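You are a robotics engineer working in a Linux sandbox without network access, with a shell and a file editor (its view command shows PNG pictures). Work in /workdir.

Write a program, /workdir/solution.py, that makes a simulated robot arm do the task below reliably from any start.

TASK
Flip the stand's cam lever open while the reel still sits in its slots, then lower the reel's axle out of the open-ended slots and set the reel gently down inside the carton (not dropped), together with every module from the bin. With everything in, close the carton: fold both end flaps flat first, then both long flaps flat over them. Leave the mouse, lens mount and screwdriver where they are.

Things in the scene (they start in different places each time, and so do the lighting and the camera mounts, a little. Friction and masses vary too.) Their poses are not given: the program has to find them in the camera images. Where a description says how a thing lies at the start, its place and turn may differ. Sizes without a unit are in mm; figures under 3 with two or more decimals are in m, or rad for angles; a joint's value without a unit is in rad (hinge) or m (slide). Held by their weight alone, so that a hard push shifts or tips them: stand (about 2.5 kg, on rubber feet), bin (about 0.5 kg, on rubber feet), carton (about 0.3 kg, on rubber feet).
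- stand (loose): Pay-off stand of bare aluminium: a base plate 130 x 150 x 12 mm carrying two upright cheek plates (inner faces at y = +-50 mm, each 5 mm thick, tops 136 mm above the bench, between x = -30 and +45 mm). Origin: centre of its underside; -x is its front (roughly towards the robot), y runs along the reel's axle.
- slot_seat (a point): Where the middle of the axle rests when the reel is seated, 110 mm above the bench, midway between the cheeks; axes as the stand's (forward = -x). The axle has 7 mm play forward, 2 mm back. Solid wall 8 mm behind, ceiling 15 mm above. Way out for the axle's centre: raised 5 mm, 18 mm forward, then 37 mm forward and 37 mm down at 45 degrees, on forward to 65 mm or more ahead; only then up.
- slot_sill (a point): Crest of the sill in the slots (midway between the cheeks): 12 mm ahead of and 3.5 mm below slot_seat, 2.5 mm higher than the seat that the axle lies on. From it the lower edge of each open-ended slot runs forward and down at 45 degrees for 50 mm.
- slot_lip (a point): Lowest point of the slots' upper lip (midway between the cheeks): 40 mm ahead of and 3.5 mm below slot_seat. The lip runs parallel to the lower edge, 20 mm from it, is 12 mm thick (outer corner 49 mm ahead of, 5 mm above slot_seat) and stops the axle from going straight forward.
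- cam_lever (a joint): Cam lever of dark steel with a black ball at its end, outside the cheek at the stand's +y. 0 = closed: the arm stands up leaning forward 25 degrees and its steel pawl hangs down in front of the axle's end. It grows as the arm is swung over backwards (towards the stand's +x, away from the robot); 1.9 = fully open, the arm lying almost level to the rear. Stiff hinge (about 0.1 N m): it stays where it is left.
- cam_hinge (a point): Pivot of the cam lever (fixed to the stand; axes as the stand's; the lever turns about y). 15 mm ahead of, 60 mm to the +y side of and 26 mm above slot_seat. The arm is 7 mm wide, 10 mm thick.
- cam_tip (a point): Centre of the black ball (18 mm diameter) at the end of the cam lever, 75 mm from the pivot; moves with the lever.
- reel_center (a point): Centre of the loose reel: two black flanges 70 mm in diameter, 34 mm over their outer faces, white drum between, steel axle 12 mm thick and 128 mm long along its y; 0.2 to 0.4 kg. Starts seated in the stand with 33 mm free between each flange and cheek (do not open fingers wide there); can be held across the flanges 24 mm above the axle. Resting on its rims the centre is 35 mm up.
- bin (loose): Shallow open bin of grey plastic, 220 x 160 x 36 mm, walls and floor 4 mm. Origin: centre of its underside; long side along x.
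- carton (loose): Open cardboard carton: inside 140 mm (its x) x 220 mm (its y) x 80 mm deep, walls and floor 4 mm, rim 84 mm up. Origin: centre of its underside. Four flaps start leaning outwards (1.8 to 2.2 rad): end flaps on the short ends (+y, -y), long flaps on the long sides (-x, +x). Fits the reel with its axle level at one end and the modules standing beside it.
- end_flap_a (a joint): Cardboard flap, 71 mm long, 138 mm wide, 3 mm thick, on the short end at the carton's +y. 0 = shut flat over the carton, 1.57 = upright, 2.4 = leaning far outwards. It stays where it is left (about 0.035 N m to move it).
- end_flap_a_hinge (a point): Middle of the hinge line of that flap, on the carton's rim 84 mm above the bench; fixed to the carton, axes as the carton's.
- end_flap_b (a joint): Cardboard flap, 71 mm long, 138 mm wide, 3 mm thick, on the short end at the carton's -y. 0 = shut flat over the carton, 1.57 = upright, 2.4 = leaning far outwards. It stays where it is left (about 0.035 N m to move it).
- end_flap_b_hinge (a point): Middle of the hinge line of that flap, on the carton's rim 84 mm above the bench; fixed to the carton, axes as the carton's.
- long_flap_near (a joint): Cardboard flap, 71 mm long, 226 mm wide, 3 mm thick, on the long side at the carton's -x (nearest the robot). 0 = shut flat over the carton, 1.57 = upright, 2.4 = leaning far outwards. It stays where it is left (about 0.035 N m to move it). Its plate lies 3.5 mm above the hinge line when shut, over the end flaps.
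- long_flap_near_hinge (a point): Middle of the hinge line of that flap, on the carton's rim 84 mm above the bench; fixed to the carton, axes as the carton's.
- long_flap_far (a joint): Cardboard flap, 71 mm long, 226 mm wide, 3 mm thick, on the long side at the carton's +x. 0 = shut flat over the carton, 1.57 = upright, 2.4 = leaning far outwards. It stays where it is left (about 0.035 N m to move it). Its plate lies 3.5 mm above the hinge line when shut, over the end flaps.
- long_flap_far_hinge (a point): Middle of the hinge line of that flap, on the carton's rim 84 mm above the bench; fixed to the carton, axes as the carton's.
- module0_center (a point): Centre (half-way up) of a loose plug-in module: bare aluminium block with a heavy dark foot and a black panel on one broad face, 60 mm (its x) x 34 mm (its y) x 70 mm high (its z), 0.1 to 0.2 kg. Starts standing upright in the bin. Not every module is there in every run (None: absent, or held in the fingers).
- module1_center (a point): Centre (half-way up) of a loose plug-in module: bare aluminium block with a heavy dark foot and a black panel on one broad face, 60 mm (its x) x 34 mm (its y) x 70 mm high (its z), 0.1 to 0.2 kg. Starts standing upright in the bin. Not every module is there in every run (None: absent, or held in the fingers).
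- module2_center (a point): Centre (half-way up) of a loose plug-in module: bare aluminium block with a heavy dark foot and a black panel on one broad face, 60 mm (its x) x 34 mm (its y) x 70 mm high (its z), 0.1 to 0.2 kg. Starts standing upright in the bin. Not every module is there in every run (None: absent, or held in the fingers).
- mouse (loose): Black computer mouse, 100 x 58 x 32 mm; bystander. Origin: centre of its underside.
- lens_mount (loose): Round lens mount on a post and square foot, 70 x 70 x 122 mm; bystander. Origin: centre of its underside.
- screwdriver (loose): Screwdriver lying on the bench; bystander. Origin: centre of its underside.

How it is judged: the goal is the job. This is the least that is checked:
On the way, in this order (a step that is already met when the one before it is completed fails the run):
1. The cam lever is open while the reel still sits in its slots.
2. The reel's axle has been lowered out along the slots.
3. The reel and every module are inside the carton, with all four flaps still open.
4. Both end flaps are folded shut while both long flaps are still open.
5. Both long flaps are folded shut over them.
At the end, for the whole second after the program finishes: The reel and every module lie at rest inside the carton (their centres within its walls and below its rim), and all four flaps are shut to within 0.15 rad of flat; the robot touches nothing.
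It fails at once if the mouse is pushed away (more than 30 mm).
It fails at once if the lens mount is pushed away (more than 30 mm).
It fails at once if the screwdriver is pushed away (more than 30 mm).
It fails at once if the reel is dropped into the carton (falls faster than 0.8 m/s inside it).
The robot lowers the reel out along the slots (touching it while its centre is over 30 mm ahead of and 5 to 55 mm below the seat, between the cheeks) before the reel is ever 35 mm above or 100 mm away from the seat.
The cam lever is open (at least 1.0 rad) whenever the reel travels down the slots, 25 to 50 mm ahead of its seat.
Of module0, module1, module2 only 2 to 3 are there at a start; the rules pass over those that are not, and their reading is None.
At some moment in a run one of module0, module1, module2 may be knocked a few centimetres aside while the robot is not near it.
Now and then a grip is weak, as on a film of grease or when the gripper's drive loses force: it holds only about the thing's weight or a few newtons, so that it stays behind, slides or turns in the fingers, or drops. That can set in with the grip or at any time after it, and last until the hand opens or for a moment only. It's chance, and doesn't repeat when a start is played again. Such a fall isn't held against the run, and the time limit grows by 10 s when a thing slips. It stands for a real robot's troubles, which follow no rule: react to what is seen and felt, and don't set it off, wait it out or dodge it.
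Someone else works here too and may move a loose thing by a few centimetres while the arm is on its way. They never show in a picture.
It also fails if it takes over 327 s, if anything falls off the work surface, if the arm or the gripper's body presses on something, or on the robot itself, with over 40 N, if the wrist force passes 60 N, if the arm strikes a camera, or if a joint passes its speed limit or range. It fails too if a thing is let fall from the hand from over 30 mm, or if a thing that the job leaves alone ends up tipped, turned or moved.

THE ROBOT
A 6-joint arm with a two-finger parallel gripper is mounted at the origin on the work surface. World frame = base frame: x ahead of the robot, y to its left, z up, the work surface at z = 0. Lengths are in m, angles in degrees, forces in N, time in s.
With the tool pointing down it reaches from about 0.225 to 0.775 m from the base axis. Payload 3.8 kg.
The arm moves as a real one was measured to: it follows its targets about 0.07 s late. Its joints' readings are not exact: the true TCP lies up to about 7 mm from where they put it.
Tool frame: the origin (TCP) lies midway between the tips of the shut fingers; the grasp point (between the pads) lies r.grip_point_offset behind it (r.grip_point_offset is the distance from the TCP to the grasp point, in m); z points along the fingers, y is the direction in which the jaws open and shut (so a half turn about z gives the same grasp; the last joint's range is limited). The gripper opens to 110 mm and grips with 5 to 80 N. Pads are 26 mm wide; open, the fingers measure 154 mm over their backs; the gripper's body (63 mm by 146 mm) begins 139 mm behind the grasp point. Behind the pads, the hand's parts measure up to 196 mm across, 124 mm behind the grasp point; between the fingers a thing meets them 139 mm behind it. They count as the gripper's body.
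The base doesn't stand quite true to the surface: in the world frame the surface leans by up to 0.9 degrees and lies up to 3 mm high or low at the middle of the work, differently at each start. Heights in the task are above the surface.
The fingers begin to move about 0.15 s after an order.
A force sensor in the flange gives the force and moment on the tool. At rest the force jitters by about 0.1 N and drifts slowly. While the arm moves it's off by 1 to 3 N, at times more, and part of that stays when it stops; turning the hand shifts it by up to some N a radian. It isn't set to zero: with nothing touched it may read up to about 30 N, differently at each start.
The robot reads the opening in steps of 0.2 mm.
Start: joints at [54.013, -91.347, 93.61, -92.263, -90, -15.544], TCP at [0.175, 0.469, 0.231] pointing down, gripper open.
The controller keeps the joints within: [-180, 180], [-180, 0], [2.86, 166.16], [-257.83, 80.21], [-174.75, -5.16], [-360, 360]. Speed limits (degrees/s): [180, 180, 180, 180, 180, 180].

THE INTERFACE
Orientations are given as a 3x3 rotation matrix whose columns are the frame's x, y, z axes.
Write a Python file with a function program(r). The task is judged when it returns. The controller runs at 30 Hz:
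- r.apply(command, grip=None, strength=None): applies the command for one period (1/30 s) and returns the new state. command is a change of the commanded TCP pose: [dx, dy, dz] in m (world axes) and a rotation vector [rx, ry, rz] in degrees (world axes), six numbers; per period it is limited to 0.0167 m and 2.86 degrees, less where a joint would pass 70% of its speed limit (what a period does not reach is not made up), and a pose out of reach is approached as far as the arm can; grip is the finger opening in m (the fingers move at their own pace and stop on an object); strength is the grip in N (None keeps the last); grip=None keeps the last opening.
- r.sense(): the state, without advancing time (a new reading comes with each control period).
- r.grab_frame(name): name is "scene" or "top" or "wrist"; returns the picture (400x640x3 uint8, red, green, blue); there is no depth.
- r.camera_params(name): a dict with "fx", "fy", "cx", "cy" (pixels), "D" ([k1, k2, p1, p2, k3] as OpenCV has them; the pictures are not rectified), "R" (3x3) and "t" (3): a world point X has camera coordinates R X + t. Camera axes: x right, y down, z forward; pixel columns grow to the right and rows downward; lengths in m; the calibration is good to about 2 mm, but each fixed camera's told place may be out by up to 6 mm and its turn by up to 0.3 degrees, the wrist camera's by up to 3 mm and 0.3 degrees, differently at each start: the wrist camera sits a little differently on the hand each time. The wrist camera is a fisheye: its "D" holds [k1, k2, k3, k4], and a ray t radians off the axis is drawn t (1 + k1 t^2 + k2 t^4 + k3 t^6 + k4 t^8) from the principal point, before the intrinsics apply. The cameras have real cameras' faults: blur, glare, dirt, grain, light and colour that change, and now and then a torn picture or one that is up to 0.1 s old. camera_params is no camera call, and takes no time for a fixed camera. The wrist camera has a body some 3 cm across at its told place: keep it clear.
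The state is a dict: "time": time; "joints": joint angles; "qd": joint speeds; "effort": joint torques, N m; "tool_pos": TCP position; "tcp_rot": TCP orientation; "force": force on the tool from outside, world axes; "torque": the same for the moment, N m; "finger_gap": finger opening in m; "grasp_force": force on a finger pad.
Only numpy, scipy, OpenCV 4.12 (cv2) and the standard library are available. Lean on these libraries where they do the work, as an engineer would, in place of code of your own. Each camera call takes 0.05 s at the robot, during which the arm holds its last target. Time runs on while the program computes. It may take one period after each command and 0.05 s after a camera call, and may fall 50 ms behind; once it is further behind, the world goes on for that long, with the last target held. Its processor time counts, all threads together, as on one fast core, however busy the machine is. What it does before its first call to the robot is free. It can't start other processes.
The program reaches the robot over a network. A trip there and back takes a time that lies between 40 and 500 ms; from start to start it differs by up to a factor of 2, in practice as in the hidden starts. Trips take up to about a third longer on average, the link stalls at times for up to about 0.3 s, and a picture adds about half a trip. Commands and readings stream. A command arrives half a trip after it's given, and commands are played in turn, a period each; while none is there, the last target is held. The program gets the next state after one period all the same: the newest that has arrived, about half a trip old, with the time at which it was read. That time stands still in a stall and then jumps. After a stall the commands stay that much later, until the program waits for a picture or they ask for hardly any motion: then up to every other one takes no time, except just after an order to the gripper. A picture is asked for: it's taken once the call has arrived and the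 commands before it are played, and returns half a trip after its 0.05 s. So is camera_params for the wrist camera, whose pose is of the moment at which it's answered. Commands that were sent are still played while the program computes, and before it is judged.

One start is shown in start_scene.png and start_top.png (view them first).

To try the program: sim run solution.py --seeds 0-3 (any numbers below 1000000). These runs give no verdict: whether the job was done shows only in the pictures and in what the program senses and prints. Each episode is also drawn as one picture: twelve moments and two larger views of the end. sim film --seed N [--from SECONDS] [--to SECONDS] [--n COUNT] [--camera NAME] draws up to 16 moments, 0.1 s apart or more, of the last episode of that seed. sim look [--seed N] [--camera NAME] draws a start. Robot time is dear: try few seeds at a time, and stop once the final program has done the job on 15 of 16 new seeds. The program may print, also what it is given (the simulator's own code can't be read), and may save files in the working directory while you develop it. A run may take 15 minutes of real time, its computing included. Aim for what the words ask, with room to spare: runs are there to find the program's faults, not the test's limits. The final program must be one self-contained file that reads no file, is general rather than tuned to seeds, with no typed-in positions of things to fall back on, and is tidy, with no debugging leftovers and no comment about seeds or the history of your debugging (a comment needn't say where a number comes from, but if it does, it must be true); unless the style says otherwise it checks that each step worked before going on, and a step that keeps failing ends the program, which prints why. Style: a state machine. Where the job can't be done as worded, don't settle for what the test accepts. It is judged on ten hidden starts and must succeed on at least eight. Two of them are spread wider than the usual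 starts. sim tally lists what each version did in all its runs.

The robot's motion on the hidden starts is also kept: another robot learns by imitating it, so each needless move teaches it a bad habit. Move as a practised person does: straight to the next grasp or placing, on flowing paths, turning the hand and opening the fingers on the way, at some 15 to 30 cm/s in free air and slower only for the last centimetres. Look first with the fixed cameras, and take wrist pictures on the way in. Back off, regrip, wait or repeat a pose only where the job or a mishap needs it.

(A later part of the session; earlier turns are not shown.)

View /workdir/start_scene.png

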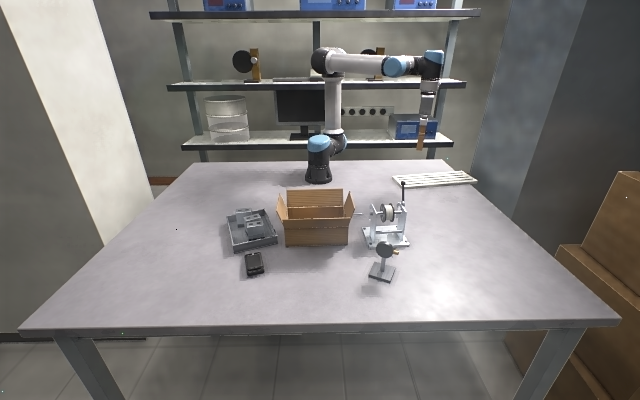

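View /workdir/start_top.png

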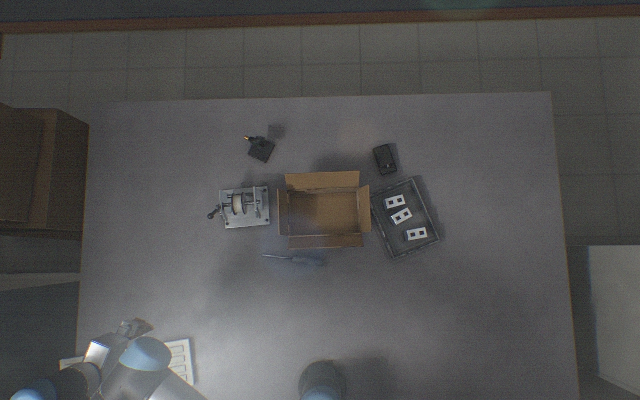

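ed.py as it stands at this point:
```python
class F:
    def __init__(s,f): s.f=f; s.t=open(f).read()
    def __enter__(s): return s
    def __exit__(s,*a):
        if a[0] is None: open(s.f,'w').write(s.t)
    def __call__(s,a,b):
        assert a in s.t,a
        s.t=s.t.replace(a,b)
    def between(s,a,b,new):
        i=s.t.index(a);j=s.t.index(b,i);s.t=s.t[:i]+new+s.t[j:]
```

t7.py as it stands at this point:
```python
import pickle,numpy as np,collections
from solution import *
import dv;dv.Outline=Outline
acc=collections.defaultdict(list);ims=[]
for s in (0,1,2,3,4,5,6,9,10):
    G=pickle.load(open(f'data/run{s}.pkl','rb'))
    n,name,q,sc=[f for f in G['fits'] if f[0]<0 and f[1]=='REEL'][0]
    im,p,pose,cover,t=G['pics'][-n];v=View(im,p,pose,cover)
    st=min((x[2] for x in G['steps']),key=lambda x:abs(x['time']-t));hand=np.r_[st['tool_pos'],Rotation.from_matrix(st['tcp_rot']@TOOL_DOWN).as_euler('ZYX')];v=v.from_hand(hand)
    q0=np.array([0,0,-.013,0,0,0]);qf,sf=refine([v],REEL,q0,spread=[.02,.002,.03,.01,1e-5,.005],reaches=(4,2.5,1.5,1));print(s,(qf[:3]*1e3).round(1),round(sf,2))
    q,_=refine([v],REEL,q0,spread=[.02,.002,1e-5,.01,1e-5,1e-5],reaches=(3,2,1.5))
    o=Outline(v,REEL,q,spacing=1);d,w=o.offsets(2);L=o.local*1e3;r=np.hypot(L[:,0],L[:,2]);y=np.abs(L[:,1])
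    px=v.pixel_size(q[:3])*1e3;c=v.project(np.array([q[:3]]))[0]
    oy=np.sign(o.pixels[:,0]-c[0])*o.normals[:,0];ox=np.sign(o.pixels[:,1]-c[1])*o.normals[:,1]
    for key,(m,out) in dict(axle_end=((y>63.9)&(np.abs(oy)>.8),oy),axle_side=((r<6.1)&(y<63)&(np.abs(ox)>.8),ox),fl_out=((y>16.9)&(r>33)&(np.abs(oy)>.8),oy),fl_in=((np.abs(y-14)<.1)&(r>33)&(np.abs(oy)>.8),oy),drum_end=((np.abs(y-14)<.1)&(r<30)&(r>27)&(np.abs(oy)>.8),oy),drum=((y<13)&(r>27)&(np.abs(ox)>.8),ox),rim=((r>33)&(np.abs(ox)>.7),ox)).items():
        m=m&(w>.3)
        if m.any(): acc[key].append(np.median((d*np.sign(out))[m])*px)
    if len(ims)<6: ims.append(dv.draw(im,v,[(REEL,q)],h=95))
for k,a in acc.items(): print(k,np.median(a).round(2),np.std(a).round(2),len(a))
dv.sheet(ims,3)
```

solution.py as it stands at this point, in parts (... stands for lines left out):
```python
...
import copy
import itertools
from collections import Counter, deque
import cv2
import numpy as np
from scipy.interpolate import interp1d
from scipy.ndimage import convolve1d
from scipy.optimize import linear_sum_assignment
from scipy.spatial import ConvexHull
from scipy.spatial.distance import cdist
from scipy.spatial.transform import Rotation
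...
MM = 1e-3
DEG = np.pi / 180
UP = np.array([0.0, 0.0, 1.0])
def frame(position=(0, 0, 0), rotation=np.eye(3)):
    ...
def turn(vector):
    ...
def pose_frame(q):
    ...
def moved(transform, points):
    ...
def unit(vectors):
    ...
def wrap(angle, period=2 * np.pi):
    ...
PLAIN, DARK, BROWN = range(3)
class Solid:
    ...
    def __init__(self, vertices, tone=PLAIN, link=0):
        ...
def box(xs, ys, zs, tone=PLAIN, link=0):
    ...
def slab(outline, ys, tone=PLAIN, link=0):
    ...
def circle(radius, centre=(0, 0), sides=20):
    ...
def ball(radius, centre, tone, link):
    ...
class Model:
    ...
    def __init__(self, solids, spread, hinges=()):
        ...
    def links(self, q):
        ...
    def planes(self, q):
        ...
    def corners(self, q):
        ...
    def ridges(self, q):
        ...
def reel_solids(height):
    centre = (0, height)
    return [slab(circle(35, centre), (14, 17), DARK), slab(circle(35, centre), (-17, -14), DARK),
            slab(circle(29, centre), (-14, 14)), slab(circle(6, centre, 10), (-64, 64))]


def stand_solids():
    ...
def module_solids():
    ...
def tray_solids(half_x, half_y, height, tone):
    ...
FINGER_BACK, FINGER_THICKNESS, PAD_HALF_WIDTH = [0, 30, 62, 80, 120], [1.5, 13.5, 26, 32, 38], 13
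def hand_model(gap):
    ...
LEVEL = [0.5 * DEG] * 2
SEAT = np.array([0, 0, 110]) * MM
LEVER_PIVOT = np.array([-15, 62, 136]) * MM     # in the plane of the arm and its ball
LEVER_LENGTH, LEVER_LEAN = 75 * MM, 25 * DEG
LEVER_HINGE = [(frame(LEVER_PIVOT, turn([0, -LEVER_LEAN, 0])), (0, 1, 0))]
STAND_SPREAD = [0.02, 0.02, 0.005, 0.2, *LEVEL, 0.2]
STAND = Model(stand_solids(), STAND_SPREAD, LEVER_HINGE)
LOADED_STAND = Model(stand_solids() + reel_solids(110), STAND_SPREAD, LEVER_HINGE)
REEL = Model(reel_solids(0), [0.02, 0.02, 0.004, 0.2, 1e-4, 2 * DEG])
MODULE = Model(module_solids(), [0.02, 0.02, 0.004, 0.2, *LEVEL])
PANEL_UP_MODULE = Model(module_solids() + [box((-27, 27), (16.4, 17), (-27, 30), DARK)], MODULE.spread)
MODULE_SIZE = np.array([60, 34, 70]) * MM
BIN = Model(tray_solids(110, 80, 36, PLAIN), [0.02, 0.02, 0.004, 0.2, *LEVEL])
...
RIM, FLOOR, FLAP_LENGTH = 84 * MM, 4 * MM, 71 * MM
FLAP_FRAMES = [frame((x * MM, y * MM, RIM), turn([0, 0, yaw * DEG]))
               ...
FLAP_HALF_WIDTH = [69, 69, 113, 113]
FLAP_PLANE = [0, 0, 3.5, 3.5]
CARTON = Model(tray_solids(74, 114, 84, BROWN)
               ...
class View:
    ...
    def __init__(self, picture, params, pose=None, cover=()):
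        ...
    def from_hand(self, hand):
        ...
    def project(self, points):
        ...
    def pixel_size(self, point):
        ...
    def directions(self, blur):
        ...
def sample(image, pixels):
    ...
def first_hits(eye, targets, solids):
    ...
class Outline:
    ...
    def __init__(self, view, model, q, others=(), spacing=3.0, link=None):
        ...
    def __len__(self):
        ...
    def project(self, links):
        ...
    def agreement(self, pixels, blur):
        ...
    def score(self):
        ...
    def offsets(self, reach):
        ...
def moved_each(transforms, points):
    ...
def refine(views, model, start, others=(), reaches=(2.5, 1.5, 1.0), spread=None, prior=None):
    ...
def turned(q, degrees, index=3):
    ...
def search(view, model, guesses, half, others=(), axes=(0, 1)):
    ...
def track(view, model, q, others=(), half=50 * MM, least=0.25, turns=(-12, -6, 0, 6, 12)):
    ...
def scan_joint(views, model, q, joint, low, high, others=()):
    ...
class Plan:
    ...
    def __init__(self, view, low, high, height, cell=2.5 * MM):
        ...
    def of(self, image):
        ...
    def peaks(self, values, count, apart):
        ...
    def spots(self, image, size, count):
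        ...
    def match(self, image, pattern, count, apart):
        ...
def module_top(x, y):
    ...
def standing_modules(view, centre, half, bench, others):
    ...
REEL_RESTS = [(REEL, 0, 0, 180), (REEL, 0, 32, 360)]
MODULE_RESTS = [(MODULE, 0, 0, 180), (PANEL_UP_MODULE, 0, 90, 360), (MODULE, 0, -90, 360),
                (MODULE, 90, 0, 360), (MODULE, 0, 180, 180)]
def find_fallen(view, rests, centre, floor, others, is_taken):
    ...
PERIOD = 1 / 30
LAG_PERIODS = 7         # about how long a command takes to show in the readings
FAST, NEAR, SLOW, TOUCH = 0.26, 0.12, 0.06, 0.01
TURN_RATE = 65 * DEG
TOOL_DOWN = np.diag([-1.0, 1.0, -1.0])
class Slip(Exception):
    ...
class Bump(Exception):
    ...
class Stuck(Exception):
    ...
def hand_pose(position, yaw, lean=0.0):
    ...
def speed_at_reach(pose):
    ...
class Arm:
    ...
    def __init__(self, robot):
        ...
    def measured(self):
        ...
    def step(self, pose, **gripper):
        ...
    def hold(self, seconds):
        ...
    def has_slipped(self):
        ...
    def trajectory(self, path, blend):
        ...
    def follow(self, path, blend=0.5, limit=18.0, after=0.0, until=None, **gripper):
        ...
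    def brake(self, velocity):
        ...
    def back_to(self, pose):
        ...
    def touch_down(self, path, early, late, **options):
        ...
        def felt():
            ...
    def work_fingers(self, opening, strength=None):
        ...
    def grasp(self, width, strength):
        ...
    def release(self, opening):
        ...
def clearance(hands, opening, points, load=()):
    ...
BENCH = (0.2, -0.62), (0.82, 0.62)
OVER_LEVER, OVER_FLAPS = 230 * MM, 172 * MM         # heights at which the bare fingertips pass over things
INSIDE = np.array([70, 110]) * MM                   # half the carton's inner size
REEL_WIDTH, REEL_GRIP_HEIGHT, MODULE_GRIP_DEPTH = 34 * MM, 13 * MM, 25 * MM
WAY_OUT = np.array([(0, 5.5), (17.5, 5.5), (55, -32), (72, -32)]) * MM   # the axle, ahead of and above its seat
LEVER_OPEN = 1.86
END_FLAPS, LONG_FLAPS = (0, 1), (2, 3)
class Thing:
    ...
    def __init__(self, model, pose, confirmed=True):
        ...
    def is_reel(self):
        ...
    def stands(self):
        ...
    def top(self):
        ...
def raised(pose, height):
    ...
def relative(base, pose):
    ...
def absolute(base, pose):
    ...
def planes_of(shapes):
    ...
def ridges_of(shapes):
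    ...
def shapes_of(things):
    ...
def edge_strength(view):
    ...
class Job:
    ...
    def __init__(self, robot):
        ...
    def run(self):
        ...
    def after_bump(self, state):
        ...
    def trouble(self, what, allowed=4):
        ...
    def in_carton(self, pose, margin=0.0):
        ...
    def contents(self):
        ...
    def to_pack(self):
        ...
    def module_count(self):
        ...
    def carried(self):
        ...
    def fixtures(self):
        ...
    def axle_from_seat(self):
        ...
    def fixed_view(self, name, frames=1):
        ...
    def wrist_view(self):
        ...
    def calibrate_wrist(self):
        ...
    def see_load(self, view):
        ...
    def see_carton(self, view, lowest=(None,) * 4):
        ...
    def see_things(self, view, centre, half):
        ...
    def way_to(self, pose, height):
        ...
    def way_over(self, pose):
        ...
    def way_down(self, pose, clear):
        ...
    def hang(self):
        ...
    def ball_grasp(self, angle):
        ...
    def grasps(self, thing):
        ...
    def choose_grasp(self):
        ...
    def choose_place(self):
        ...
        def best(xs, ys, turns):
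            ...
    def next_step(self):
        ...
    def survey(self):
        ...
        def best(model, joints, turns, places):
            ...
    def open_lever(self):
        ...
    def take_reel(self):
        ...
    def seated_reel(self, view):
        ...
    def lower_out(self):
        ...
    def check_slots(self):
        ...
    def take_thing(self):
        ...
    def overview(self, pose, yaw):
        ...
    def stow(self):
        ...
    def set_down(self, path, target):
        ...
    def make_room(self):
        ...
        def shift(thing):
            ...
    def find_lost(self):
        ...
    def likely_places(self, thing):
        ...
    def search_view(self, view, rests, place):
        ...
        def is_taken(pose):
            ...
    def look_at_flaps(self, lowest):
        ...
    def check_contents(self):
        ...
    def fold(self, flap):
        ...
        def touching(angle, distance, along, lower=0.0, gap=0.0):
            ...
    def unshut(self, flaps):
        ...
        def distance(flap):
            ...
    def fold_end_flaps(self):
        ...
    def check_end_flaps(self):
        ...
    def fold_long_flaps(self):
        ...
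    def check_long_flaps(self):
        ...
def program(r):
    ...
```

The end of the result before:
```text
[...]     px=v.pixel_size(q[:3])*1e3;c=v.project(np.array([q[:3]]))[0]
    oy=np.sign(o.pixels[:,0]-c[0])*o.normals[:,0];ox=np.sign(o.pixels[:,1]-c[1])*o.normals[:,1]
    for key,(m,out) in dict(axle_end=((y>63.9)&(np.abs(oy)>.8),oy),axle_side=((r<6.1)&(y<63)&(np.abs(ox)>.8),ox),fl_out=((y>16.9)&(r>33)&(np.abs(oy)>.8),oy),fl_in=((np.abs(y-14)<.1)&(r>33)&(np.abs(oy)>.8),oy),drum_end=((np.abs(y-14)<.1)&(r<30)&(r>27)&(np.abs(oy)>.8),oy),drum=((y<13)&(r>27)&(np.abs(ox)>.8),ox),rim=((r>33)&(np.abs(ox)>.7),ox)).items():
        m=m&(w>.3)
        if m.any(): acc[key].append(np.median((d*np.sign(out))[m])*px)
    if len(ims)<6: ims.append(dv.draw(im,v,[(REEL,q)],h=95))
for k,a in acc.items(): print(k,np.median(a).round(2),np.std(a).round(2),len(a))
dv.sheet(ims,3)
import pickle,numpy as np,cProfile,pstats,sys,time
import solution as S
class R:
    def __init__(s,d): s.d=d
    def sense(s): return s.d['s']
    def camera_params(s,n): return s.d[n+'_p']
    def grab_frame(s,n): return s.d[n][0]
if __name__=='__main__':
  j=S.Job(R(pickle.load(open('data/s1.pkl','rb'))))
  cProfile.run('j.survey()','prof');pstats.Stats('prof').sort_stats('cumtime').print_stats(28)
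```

```bash
cd /workdir && python3 t7.py && python3 - <<'P'
from ed import F
with F('p1_vision.py') as r:
    r('''    return [slab(circle(35, centre), (14, 17), DARK), slab(circle(35, centre), (-17, -14), DARK),
            slab(circle(29, centre), (-14, 14)), slab(circle(6, centre, 10), (-64, 64))]''',
'''    return [slab(circle(34.6, centre), (13.7, 16.9), DARK), slab(circle(34.6, centre), (-16.9, -13.7), DARK),
            slab(circle(27, centre), (-13.7, 13.7)), slab(circle(5.9, centre, 10), (-64.2, 64.2))]''')
P
cat p1_vision.py p2_arm.py p3_job.py > solution.py; sed -i 's/np.abs(y-14)<.1/np.abs(y-13.7)<.1/g; s/(r<30)&(r>27)/(r<30)\&(r>25)/; s/(y<13)&(r>27)/(y<13)\&(r>25)/; s/y>16.9/y>16.8/' t7.py; python3 t7.py
```

```text
0 [ -2.5  -0.  -22.4] 0.55
1 [ -2.4  -0.4 -18.8] 0.57
2 [ -2.   -0.9 -19.3] 0.54
3 [ -4.7  -0.5 -27.5] 0.54
4 [ -2.4  -0.5 -20.3] 0.55
5 [ -2.1  -0.6 -19.6] 0.67
6 [ -1.6  -0.4 -20.7] 0.51
9 [ -2.   -0.3 -15.7] 0.56
10 [ -2.   -0.1 -20.8] 0.62
axle_end 0.54 0.38 9
axle_side -0.43 0.49 9
fl_out -0.22 0.25 9
fl_in -0.41 0.15 9
drum -2.13 0.7 9
rim -0.88 0.6 9
0 [ -1.4   0.3 -18.2] 0.61
1 [ -1.2  -0.3 -15.2] 0.58
2 [ -1.   -0.7 -13.7] 0.57
3 [  0.2  -0.3 -13.6] 0.5
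4 [ -0.6  -0.2 -14.6] 0.57
5 [ -1.1  -0.3 -15.1] 0.7
6 [ -0.6  -0.2 -15. ] 0.54
9 [ -1.   -0.1 -12.9] 0.63
10 [ -0.2   0.1 -14.6] 0.65
axle_end 0.22 0.38 9
axle_side -0.33 0.41 9
fl_out -0.15 0.22 9
fl_in -0.14 0.19 9
drum 0.11 0.26 9
rim -0.41 0.45 9
```

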